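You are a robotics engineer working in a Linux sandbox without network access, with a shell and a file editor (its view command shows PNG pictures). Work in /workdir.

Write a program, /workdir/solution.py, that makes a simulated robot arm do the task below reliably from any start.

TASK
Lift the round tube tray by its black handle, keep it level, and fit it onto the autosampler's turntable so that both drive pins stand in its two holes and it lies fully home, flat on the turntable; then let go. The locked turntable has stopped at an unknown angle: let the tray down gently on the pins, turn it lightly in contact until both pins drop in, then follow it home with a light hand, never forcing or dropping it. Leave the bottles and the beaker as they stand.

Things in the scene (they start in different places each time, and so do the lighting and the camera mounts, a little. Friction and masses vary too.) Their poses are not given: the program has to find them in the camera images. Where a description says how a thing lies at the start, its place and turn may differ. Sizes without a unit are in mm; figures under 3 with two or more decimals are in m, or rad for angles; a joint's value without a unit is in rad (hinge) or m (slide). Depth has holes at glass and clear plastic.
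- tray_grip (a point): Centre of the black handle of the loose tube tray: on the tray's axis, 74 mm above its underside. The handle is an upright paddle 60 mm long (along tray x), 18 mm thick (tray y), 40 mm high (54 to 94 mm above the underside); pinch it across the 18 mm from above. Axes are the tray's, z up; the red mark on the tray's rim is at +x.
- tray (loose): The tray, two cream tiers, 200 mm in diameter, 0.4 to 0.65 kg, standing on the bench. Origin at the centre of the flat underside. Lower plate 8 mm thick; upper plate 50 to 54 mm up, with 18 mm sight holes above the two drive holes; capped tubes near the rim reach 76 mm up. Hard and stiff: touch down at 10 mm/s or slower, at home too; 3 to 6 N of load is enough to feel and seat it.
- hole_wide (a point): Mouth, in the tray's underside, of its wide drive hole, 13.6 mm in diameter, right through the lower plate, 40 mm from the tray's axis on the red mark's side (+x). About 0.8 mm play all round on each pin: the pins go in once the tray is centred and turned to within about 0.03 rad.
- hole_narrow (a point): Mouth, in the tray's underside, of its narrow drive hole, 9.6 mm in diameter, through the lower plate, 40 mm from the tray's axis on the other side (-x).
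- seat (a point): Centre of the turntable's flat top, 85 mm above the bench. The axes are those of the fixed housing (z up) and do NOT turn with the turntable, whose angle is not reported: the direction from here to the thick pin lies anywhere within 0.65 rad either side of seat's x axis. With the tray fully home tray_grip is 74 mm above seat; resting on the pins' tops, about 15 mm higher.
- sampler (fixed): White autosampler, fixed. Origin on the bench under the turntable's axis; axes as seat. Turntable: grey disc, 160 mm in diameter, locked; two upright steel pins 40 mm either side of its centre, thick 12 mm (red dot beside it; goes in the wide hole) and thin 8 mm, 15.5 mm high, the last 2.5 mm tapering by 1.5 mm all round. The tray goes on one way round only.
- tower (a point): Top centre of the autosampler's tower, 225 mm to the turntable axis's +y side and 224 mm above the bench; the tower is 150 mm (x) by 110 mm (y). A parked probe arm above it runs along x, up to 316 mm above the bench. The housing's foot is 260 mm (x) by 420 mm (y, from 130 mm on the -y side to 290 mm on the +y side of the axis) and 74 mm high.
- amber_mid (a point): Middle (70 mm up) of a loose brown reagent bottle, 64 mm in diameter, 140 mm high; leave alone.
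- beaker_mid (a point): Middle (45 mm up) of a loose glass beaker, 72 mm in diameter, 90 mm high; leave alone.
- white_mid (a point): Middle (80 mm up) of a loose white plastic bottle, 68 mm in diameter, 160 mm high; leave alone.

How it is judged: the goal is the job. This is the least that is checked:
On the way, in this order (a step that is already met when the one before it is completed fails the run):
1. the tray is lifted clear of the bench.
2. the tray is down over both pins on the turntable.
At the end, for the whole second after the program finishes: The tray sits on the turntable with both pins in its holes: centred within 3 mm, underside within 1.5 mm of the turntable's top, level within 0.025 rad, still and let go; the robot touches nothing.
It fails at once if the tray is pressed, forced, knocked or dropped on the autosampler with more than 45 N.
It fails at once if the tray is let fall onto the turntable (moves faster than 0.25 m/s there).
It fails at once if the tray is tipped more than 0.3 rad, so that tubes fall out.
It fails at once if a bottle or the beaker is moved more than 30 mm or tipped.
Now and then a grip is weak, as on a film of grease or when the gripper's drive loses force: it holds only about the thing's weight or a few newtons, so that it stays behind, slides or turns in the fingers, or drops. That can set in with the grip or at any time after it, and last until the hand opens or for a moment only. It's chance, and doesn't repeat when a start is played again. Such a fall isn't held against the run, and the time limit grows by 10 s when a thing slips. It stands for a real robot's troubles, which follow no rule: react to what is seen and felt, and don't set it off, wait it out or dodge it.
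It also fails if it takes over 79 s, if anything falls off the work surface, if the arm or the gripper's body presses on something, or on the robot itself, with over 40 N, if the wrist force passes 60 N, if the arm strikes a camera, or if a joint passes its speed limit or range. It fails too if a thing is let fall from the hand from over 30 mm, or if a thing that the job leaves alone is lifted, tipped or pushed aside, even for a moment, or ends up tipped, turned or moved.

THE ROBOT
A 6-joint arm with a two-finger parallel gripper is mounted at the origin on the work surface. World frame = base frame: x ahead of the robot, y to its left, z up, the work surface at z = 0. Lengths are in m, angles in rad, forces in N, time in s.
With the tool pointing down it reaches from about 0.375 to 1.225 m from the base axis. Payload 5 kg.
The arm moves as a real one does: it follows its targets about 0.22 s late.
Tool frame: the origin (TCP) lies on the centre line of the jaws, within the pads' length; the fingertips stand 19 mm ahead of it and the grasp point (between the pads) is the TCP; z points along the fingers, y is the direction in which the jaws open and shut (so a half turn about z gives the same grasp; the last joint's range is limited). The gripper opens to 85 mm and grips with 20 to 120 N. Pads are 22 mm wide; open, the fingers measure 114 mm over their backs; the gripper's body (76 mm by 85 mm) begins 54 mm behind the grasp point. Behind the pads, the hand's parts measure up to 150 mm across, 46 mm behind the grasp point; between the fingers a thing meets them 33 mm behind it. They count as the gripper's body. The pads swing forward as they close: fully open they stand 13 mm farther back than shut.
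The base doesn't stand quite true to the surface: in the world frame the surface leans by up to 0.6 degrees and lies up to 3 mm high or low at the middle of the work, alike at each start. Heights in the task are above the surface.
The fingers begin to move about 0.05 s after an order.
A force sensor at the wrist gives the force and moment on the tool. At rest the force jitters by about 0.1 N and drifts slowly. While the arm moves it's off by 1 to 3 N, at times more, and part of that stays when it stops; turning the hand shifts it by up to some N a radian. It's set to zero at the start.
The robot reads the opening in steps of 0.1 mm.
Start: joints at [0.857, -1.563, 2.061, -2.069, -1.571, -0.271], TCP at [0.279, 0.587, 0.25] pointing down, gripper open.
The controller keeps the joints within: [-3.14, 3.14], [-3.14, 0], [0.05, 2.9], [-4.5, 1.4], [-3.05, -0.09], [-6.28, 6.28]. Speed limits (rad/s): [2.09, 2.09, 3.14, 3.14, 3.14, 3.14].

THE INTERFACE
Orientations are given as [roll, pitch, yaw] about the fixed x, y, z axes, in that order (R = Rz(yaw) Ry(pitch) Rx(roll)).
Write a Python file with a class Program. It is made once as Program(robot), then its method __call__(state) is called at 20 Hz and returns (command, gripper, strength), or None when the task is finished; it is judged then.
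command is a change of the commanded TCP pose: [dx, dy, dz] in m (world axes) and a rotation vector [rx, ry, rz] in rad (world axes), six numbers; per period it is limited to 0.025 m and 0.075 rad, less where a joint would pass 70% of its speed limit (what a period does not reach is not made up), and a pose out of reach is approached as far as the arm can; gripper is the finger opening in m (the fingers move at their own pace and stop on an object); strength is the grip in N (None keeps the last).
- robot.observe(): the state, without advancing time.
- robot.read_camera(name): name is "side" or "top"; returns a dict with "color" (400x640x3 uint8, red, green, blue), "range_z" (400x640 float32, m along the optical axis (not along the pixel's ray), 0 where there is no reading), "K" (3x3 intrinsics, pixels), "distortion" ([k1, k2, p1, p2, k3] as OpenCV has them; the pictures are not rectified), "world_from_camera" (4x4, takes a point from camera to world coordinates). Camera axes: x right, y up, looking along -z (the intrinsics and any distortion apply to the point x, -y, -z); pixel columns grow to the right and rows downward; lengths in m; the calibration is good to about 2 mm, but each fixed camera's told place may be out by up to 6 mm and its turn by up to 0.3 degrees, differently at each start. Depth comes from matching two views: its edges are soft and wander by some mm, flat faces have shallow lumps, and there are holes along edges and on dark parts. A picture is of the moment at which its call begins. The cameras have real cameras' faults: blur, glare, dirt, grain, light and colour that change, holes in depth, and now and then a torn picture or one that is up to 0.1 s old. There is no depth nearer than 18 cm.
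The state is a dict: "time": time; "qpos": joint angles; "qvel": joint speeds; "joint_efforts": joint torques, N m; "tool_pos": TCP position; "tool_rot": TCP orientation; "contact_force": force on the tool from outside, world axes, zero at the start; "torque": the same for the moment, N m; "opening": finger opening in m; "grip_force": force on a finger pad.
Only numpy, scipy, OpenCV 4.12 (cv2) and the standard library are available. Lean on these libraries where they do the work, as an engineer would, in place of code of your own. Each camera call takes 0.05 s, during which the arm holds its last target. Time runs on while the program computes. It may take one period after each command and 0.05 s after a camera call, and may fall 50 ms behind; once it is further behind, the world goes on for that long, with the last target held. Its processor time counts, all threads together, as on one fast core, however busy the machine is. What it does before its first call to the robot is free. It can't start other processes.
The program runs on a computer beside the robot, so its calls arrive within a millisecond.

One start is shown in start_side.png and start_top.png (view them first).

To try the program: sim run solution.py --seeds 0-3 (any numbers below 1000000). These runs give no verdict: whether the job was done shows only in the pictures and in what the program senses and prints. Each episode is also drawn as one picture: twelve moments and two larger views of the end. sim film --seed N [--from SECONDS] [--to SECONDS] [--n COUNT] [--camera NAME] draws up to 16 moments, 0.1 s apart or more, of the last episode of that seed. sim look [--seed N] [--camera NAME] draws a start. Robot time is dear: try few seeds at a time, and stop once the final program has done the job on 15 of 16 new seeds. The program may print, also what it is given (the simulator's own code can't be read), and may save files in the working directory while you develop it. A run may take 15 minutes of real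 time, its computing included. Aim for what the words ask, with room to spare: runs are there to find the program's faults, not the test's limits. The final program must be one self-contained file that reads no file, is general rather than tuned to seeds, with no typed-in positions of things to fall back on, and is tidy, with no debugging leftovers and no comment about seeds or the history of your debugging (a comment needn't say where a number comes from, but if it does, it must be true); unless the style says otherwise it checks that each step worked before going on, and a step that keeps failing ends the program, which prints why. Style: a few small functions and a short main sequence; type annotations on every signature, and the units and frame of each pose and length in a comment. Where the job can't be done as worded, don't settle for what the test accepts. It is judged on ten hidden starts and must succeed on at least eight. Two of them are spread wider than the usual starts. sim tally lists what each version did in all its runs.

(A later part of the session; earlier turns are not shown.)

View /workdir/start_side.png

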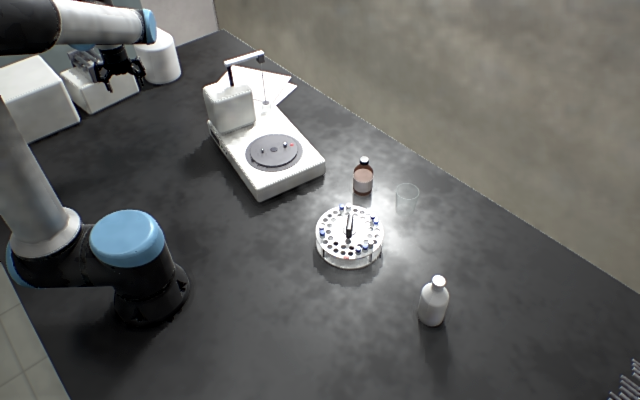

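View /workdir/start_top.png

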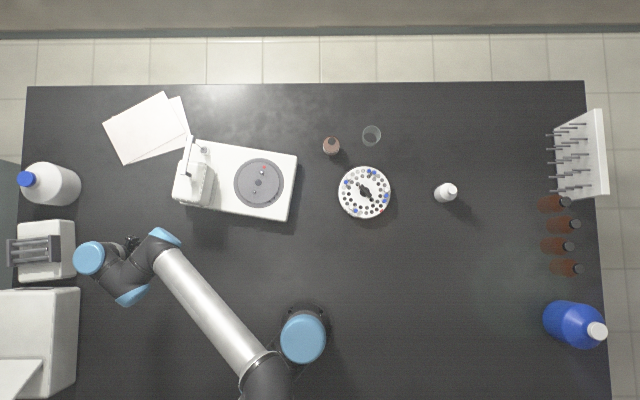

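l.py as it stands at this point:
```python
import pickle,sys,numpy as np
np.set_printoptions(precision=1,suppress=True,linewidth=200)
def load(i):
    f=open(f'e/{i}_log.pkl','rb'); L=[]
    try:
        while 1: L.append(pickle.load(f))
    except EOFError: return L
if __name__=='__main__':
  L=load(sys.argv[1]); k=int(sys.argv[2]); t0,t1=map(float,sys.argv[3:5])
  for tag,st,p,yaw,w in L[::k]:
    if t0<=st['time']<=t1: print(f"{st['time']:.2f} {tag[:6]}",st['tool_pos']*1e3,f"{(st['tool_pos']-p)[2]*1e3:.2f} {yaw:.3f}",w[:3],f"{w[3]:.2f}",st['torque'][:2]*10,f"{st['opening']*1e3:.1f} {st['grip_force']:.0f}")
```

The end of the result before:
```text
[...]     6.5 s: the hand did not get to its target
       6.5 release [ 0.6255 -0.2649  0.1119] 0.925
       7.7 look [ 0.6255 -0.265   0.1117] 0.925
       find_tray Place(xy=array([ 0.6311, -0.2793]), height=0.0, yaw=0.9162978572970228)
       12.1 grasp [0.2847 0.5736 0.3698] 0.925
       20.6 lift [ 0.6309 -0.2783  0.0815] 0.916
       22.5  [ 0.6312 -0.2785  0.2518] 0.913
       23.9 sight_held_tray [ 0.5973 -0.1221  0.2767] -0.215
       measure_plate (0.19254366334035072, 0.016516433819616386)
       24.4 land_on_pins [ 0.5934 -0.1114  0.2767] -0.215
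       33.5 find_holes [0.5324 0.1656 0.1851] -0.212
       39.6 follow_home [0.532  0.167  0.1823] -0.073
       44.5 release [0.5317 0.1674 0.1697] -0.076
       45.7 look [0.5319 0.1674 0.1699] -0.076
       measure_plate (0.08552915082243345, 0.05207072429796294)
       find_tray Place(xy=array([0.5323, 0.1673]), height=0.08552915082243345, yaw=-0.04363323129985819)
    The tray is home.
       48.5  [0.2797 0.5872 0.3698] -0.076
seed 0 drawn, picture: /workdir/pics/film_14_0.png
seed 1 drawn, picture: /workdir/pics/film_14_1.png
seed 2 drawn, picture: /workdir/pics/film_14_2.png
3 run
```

```bash
cd /workdir; python3 l.py 6369867 4 1 6.6; echo; python3 l.py 6437891 3 6.5 11; echo;  python3 l.py 6437891 3 23.5 37
```

View /workdir/pics/film_14_0.png

```text
1.00 look [278.6 587.5 368.2] -1.80 1.128 [-0.1  0.2  0.7] -0.01 [-0.  -0.1] 85.0 0
2.01 grasp [278.5 587.3 370. ] 0.02 1.127 [-0.3  0.1 -0.2] 0.02 [ 0.2 -0.1] 85.0 0
2.21 grasp [282.6 585.6 370. ] 0.00 1.121 [-0.9  1.  -0.3] -0.00 [0.3 1. ] 85.0 0
2.41 grasp [301.1 577.1 370.1] 0.05 1.112 [-1.8  1.6  0.1] 0.01 [0.3 1.2] 85.0 0
2.61 grasp [336.7 559.  370. ] 0.04 1.099 [-1.   1.5 -0.1] -0.00 [0.5 0.9] 85.0 0
2.81 grasp [386.7 528.6 370.1] 0.05 1.083 [-2.3  0.3 -2.3] 0.01 [0.5 0.7] 85.0 0
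3.01 grasp [446.5 483.2 370. ] 0.04 1.065 [-1.   0.1  0.3] 0.01 [0.7 0.3] 85.0 0
3.21 grasp [509.7 421.5 370.1] 0.05 1.045 [-0.5 -1.2 -0.1] -0.01 [0.7 0. ] 85.0 0
3.41 grasp [569.  344.6 370. ] 0.05 1.024 [-0.5  0.8  1.2] -0.01 [ 0.3 -0.5] 85.0 0
3.61 grasp [617.  257.4 370. ] 0.00 1.003 [-0.3 -0.5  0.5] 0.01 [ 0.2 -0.5] 85.0 0
3.81 grasp [650.9 163.6 370. ] -0.02 0.983 [-0.4  2.6  1.4] -0.00 [ 0.  -0.6] 85.0 0
4.01 grasp [669.8  65.8 370. ] 0.02 0.966 [ 2.7  2.1 -1.5] -0.01 [-0.3 -0.7] 85.0 0
4.21 grasp [674.1 -28.8 370. ] -0.01 0.950 [-0.2  0.4  0.4] -0.01 [-0.7 -0.3] 85.0 0
4.41 grasp [ 666.9 -112.   370. ] 0.03 0.938 [-2.6 -1.3 -0.6] -0.00 [-0.9 -0.1] 85.0 0
4.61 grasp [ 653.4 -179.   370. ] -0.02 0.930 [ 0.4 -2.9  1.8] -0.01 [-1.1  0.3] 85.0 0
4.81 grasp [ 639.4 -226.9  370. ] 0.02 0.926 [ 1.   0.4 -0.9] 0.00 [-1.4  0.4] 85.0 0
5.01 grasp [ 629.6 -254.5  370. ] 5.75 0.925 [-0.5 -1.9 -1.3] -0.00 [-1.1  0.5] 85.0 0
5.21 grasp [ 626.4 -263.4  365.7] 44.34 0.925 [-0.2 -1.2  0.2] -0.02 [-0.6  0.2] 85.0 0
5.41 grasp [ 626.3 -265.2  333.8] 83.30 0.925 [-1.8  1.6  0.6] 0.00 [-0.2  0. ] 85.0 0
5.61 grasp [ 626.7 -265.8  271.9] 95.70 0.925 [-1.3  1.1  1.6] -0.01 [-0.2  0.1] 85.0 0
5.81 grasp [ 626.8 -265.9  199.6] 75.19 0.925 [ 0.6  0.  -2.6] -0.00 [-0.2  0.3] 85.0 0
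6.01 grasp [ 626.  -265.4  141.8] 30.12 0.925 [-0.8 -1.  -2. ] 0.01 [-0.3  0.2] 85.0 0
6.21 grasp [ 625.5 -264.9  116.8] 5.12 0.925 [-0.4 -0.1 -0.9] -0.00 [-0.1  0.1] 85.0 0
6.41 grasp [ 625.5 -264.9  112.3] 0.70 0.925 [-0.3 -0.7 -0.3] -0.01 [-0.2  0.1] 85.0 0

6.53 grasp [520.6 -94.2  96.9] 13.81 0.135 [ 4.3 -4.7  0. ] -0.06 [-1.5 -1.7] 85.0 0
6.67 grasp [520.5 -94.2  89. ] 9.98 0.135 [ 5.1 -4.1  0.4] -0.05 [-1.4 -1.7] 85.0 0
6.83 grasp [520.5 -94.1  82.6] 3.93 0.135 [ 5.4 -4.1 -0.1] -0.05 [-1.5 -1.7] 85.0 0
6.97 grasp [520.4 -94.1  79.7] 1.01 0.135 [ 4.9 -3.9  0.2] -0.03 [-1.5 -1.6] 85.0 0
7.12 grasp [520.5 -94.1  79. ] 0.25 0.135 [ 4.7 -4.1  0.2] -0.04 [-1.5 -1.4] 85.0 0
7.28 grasp [520.5 -94.1  78.8] 0.08 0.135 [ 5.  -3.9 -0.2] -0.06 [-1.5 -1.8] 85.0 0
7.42 grasp [520.5 -94.1  78.7] 0.02 0.135 [-0.1 -0.  -0.2] 0.00 [-1.5 -1.5] 85.0 0
7.58 grasp [520.5 -94.1  78.7] 0.01 0.135 [-0.   0.   0.1] -0.01 [-1.5 -1.7] 65.8 0
7.72 grasp [520.5 -94.1  78.7] 0.01 0.135 [-0.2 -0.2  0.1] -0.00 [-1.4 -1.6] 51.1 0
7.88 grasp [520.5 -94.1  78.7] 0.03 0.135 [ 0.   0.1 -0.3] -0.00 [-1.6 -1.7] 46.6 0
8.03 grasp [520.5 -94.1  78.7] 0.01 0.135 [ 0.  -0.2  0.1] 0.01 [-1.6 -1.7] 42.0 0
8.18 grasp [520.5 -94.1  78.7] 0.01 0.135 [0.1 0.1 0.1] 0.02 [-1.7 -1.7] 37.5 0
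8.32 grasp [520.5 -94.1  78.7] 0.02 0.135 [ 0.  -0.3 -0. ] 0.01 [-1.5 -1.6] 33.1 0
8.47 grasp [520.5 -94.1  78.7] 0.00 0.135 [ 0.  -0.1  0.2] -0.01 [-1.6 -1.5] 28.6 0
8.62 grasp [520.5 -94.1  78.7] -0.01 0.135 [ 0.1 -0.1  0. ] -0.00 [-1.5 -1.6] 24.0 0
8.78 grasp [520.5 -94.2  78.8] 0.10 0.135 [ 0.5 -1.2  0.3] 0.01 [-4.6 -1.3] 19.6 1
8.93 grasp [520.7 -94.3  79. ] 0.26 0.135 [-0.7 -0.5  4.9] -0.00 [-3.4  0.2] 17.0 78
9.07 grasp [520.7 -94.3  79. ] 0.26 0.135 [-0.8 -0.2  5. ] -0.00 [-2.6  0.9] 17.0 78
9.22 grasp [520.7 -94.3  79. ] 0.28 0.135 [-0.9 -0.4  4.9] -0.02 [-2.7  0.8] 17.0 78
9.38 lift [520.7 -94.3  79. ] -0.73 0.135 [-0.4 -0.3  4.5] 0.02 [-3.   0.1] 17.0 78
9.53 lift [520.4 -94.1  79.1] -3.15 0.135 [ 0.3 -0.2 -3.6] 0.01 [-2.7 -2.5] 17.0 78
9.68 lift [520.2 -94.   80.3] -4.65 0.135 [ 0.2 -0.5 -4. ] -0.00 [-1.4 -1.7] 17.0 78
9.82 lift [520.2 -94.   82.8] -3.85 0.135 [ 0.4 -0.2 -4.5] -0.00 [-1.6 -1.9] 17.0 78
9.97 lift [520.2 -94.   85. ] -1.72 0.135 [-0.6  0.  -4.3] 0.01 [-1.5 -2. ] 17.0 78
10.12 lift [520.2 -94.   86.1] -0.64 0.135 [ 0.1  0.2 -4.5] -0.00 [-1.5 -2. ] 17.0 78
10.28 lift [520.2 -94.   86.4] -4.90 0.135 [ 0.  -0.3 -4.2] -0.00 [-1.5 -1.9] 17.0 78
10.43 lift [520.1 -93.9  87.8] -26.33 0.135 [ 0.3 -0.1 -5.1] 0.01 [-1.5 -1.8] 17.0 78
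10.57 lift [520.1 -93.9  99.1] -52.21 0.135 [-0.2 -0.6 -4.9] -0.01 [-1.4 -1.9] 17.0 78
10.72 lift [520.4 -94.1 125.3] -69.58 0.135 [ 1.1 -1.  -4.9] -0.00 [-1.5 -1.9] 17.0 78
10.88 lift [521.  -94.4 162.7] -72.49 0.135 [-0.5 -1.4 -4.7] -0.01 [-1.5 -2. ] 17.0 78

23.63 land_o [552.2 165.5 184. ] 0.19 3.166 [ 0.1 -0.2 -0.2] 0.01 [-3.1  2.8] 17.0 78
23.78 land_o [552.2 165.5 183.7] 0.19 3.166 [ 0.3 -0.   0.1] -0.02 [-2.9  2.8] 17.0 78
23.93 land_o [552.2 165.5 183.4] 0.18 3.166 [ 0.2 -0.2 -0.3] 0.00 [-3.1  2.9] 17.0 78
24.08 land_o [552.2 165.5 183.1] 0.19 3.166 [ 0.1 -0.2 -0.2] -0.02 [-3.  3.] 17.0 78
24.23 land_o [552.2 165.5 182.8] 0.19 3.166 [ 0.1 -0.1 -0.1] 0.00 [-3.   2.9] 17.0 78
24.38 land_o [552.2 165.5 182.5] 0.16 3.166 [-0.1 -0.3 -0.3] 0.01 [-3.1  2.7] 17.0 78
24.53 land_o [552.2 165.5 182.2] 0.19 3.166 [-0.  -0.4  0. ] 0.00 [-3.   2.9] 17.0 78
24.68 land_o [552.2 165.5 181.9] 0.17 3.166 [-0.1  0.1 -0.1] 0.00 [-3.   2.7] 17.0 78
24.83 land_o [552.2 165.5 181.6] 0.19 3.166 [-0.1  0.2 -0.1] -0.00 [-3.  3.] 17.0 78
24.98 land_o [552.2 165.5 181.4] -0.39 3.166 [-0.6 -0.1  2.2] 0.01 [-2.9  3.8] 17.0 78
25.13 find_h [552.4 165.5 181.4] -0.36 3.175 [-0.4 -0.1  2.3] 0.01 [-2.8  3.2] 17.0 78
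25.28 find_h [552.3 165.5 181.4] -0.11 3.175 [ 0.  -0.6  0.9] 0.00 [-3.5  2.1] 17.0 78
25.43 find_h [552.3 165.5 181.4] 0.01 3.175 [-0.2 -0.4  1.6] 0.00 [-4.1  2.9] 17.0 78
25.58 find_h [552.3 165.5 181.3] -0.00 3.184 [-0.4 -0.5  2.7] -0.00 [-4.  4.] 17.0 78
25.73 find_h [552.4 165.5 181.3] -0.01 3.193 [-0.6 -0.9  3.4] -0.04 [-5.5  2.4] 17.0 78
25.88 find_h [552.5 165.5 181.2] -0.02 3.202 [ 0.1 -0.9  2.9] -0.05 [-5.4  1.3] 17.0 78
26.03 find_h [552.5 165.5 181.2] -0.02 3.211 [ 0.2 -1.2  3.2] -0.04 [-5.5  1.2] 17.0 78
26.18 find_h [552.5 165.5 181.2] -0.01 3.220 [ 0.2 -1.1  2.6] -0.03 [-5.2  0.8] 17.0 78
26.33 find_h [552.4 165.5 181.1] -0.02 3.229 [ 0.5 -1.2  2.4] -0.03 [-4.9  1. ] 17.0 78
26.48 find_h [552.4 165.5 181.1] -0.04 3.229 [ 0.4 -0.9  1.8] -0.01 [-4.2  1.4] 17.0 78
26.63 find_h [552.3 165.5 180.9] -0.00 3.229 [0.  0.1 0.9] -0.01 [-1.5  3.1] 17.0 78
26.78 find_h [552.3 165.5 180.8] 0.02 3.229 [-0.  -0.3  1.9] -0.02 [-1.2  3.9] 17.0 78
26.93 find_h [552.3 165.6 180.7] -0.04 3.238 [-0.1  0.3  2.6] -0.02 [-0.6  4.6] 17.0 78
27.08 find_h [552.3 165.6 180.7] -0.08 3.247 [-0.  -0.1  2.8] -0.02 [-0.7  4.6] 17.0 78
27.23 find_h [552.3 165.6 180.6] -0.08 3.256 [-0.1  0.3  2.2] -0.03 [-0.9  4.4] 17.0 78
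27.38 find_h [552.3 165.6 180.5] -0.08 3.259 [-0.  -0.1  1.6] -0.04 [-1.7  3.6] 17.0 78
27.53 find_h [552.2 165.5 180.4] -0.11 3.259 [ 0.6 -1.2  0.5] 0.01 [-5.5  2.3] 17.0 78
27.68 find_h [552.2 165.5 180.3] 0.01 3.259 [ 0.2 -1.2  0.2] 0.01 [-5.4  2.8] 17.0 78
27.83 find_h [552.3 165.5 180.2] 0.10 3.259 [-0.1 -1.3  0.6] 0.02 [-6.2  2.9] 17.0 78
27.98 find_h [552.3 165.5 179.9] 0.07 3.259 [-0.  -1.9  1. ] 0.03 [-7.2  3. ] 17.0 78
28.13 find_h [552.3 165.5 179.8] 0.01 3.259 [ 0.  -1.9  1.4] 0.04 [-8.3  3.5] 17.0 78
28.28 find_h [552.3 165.4 179.6] -0.04 3.259 [-0.2 -2.2  1.7] 0.04 [-9.2  3.4] 17.0 78
28.43 find_h [552.3 165.4 179.5] -0.07 3.259 [-0.  -2.3  1.7] 0.07 [-9.6  3.6] 17.0 78
28.58 find_h [552.3 165.3 179.5] -0.07 3.262 [ 0.3 -2.4  1.8] 0.06 [-10.3   3.6] 17.0 78
28.73 find_h [552.3 165.3 179.4] -0.07 3.262 [ 0.1 -2.3  1.7] 0.04 [-9.8  3.6] 17.0 78
28.88 find_h [552.3 165.3 179.3] -0.09 3.262 [ 0.1 -2.6  1.8] 0.06 [-9.5  3.6] 17.0 78
29.03 find_h [552.3 165.2 179.3] -0.09 3.262 [ 0.2 -2.4  1.8] 0.05 [-9.5  3.5] 17.0 78
29.18 find_h [552.3 165.2 179.2] -0.08 3.262 [-0.2 -2.3  1.8] 0.05 [-9.5  3.6] 17.0 78
29.33 find_h [552.4 165.2 179.2] -0.07 3.265 [-0.  -2.4  2.2] 0.05 [-9.4  3.8] 17.0 78
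29.48 find_h [552.3 165.2 179.1] -0.07 3.271 [ 0.1 -2.1  2.1] 0.07 [-8.7  4. ] 17.0 78
29.63 find_h [552.3 165.1 179. ] -0.07 3.271 [-0.  -1.9  0.9] 0.05 [-7.7  3.5] 17.0 78
29.78 find_h [552.3 165.1 178.9] 0.00 3.271 [ 0.1 -1.6  1. ] 0.02 [-7.2  3.3] 17.0 78
29.93 find_h [552.3 165.1 178.8] 0.05 3.271 [ 0.3 -1.8  1.2] 0.03 [-7.8  3.3] 17.0 78
30.08 follow [552.3 165.1 178.6] 0.11 3.271 [ 0.3 -2.3  1.3] 0.05 [-8.7  3.5] 17.0 78
30.23 follow [552.3 165.  178.4] -0.00 3.272 [ 0.1 -2.5  1.6] 0.05 [-9.4  3.9] 17.0 78
30.38 follow [552.3 165.  178.3] -0.06 3.272 [ 0.2 -2.3  1.5] 0.08 [-9.1  3.8] 17.0 78
30.53 follow [552.3 164.9 178.1] 0.42 3.273 [ 0.3 -2.5  0.9] 0.09 [-9.6  3.1] 17.0 78
30.68 follow [552.3 164.9 177.8] 0.74 3.274 [-0.2 -2.4  1. ] 0.13 [-9.   3.7] 17.0 78
30.83 follow [552.2 164.8 177.2] 0.72 3.275 [ 0.2 -1.8  0.8] 0.14 [-7.9  4.3] 17.0 78
30.98 follow [552.2 164.7 176.6] 0.67 3.276 [-0.1 -1.7  0.9] 0.11 [-6.4  4.2] 17.0 78
31.13 follow [552.2 164.7 176.1] 0.86 3.277 [-0.1 -1.6  0.5] 0.09 [-5.3  3.7] 17.0 78
31.28 follow [552.2 164.7 175.4] 0.98 3.277 [ 0.1 -0.7  0.2] 0.07 [-4.3  3.2] 17.0 78
31.43 follow [552.2 164.7 174.7] 0.98 3.278 [ 0.2 -1.2  0.3] 0.04 [-3.7  3. ] 17.0 78
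31.58 follow [552.2 164.7 173.9] 1.01 3.278 [ 0.  -0.7  0. ] 0.03 [-3.1  3.1] 17.0 78
31.73 follow [552.2 164.6 173.2] 1.01 3.278 [ 0.4 -0.3  0.6] 0.04 [-3.   2.9] 17.0 78
31.88 follow [552.2 164.6 172.4] 1.00 3.278 [ 0.1 -0.4  0.1] 0.03 [-2.6  3. ] 17.0 78
32.03 follow [552.2 164.7 171.7] 0.99 3.278 [ 0.2 -0.5  0.4] 0.03 [-2.4  3.1] 17.0 78
32.18 follow [552.3 164.6 171. ] 1.03 3.278 [ 0.4 -0.6  0.5] 0.04 [-2.4  3.1] 17.0 78
32.33 follow [552.2 164.6 170.2] 1.00 3.278 [ 0.1 -0.6  0.1] 0.03 [-2.4  3. ] 17.0 78
32.48 follow [552.2 164.6 169.4] 0.79 3.278 [ 0.2 -0.1  0.5] 0.04 [-2.3  2.9] 17.0 78
32.63 follow [552.3 164.6 168.7] 0.26 3.278 [ 0.5 -0.8  0.1] 0.04 [-2.2  3. ] 17.0 78
32.78 follow [552.2 164.6 168.3] 0.01 3.278 [ 0.1 -0.6  0.4] 0.02 [-2.1  2.9] 17.0 78
32.93 follow [552.2 164.6 168.2] -0.03 3.278 [ 0.1 -0.7  0.4] -0.00 [-1.9  3.1] 17.0 78
33.08 follow [552.2 164.6 168. ] -0.05 3.278 [ 0.2 -0.5  0.3] 0.01 [-2.  3.] 17.0 78
33.23 follow [552.2 164.6 167.8] -0.05 3.278 [ 0.3 -0.4  0.5] 0.03 [-1.7  3.1] 17.0 78
33.38 follow [552.2 164.6 167.7] -0.06 3.278 [ 0.1 -0.3  0.1] 0.02 [-1.8  3. ] 17.0 78
33.53 follow [552.2 164.6 167.5] -0.05 3.278 [ 0.1 -0.5  0.4] 0.02 [-1.9  3. ] 17.0 78
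33.68 follow [552.2 164.6 167.4] -0.06 3.278 [ 0.2 -0.3  0.2] 0.03 [-1.8  3. ] 17.0 78
33.83 follow [552.2 164.6 167.2] -0.07 3.278 [ 0.4 -0.3  0.1] 0.02 [-1.6  2.9] 17.0 78
33.98 follow [552.2 164.6 167.1] -0.06 3.278 [ 0.2 -0.3  0.3] 0.04 [-1.7  3. ] 17.0 78
34.13 follow [552.2 164.6 166.9] -0.06 3.278 [ 0.1 -0.5  0.1] 0.02 [-1.5  3. ] 17.0 78
34.28 follow [552.3 164.6 166.8] -0.04 3.278 [ 0.  -0.2  0.4] 0.01 [-1.8  3. ] 17.0 78
34.43 follow [552.2 164.6 166.6] -0.06 3.278 [ 0.1 -0.2  0.2] 0.03 [-1.8  2.9] 17.0 78
34.58 follow [552.2 164.6 166.5] -0.04 3.278 [ 0.2 -0.6  0. ] 0.01 [-1.7  2.9] 17.0 78
34.73 follow [552.2 164.6 166.3] -0.07 3.278 [ 0.2 -0.5  0.2] 0.02 [-1.7  3. ] 17.0 78
34.88 follow [552.2 164.6 166.2] -0.09 3.278 [-0.7 -0.   1.5] 0.02 [-1.5  4.6] 17.0 78
35.03 follow [552.3 164.6 166.1] -0.12 3.278 [-1.7 -0.   3. ] 0.03 [-1.3  7. ] 17.0 78
35.18 follow [552.3 164.6 166.1] -0.14 3.279 [-2.3  0.1  4.1] 0.06 [-1.3  8.4] 17.0 79
35.33 follow [552.3 164.6 166.1] -0.14 3.279 [-2.1 -0.1  3.9] 0.04 [-1.4  7.4] 17.0 79
35.48 releas [552.3 164.6 166.1] -0.12 3.279 [-0.9 -0.1  2.9] 0.02 [-1.5  4.8] 17.0 79
35.63 releas [552.2 164.6 166.1] -0.18 3.279 [-0.3 -0.3  2.3] 0.03 [-1.3  2.7] 17.0 76
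35.78 releas [552.2 164.6 166. ] -0.21 3.279 [ 0.5 -0.6  0.8] 0.02 [-2.1  1.6] 17.8 13
35.93 releas [552.4 164.6 166.2] -0.00 3.279 [ 0.  -0.8  4.2] -0.01 [-3.3  2.4] 18.8 0
36.08 releas [552.4 164.6 166.3] 0.03 3.279 [ 0.2 -0.9  4.4] -0.01 [-3.5  2.8] 20.0 0
36.23 releas [552.4 164.6 166.2] -0.00 3.279 [ 0.1 -0.8  4.3] -0.00 [-3.1  2.6] 34.2 0
36.38 releas [552.4 164.6 166.2] 0.02 3.279 [ 0.2 -0.9  4.1] -0.01 [-3.3  2.7] 56.6 0
36.53 releas [552.4 164.6 166.2] 0.01 3.279 [ 0.5 -0.8  4.1] -0.00 [-3.3  2.6] 77.6 0
36.68 look [552.4 164.6 166.2] -5.51 3.279 [ 0.1 -1.   4.2] -0.00 [-3.2  2.7] 85.0 0
36.83 look [552.2 164.6 167.8] -31.30 3.279 [ 0.1 -1.1  3.5] 0.00 [-3.1  2.7] 85.0 0
36.98 look [552.2 164.6 181.4] -61.69 3.279 [ 1.4 -0.5  3.3] -0.01 [-3.1  2.6] 85.0 0
```

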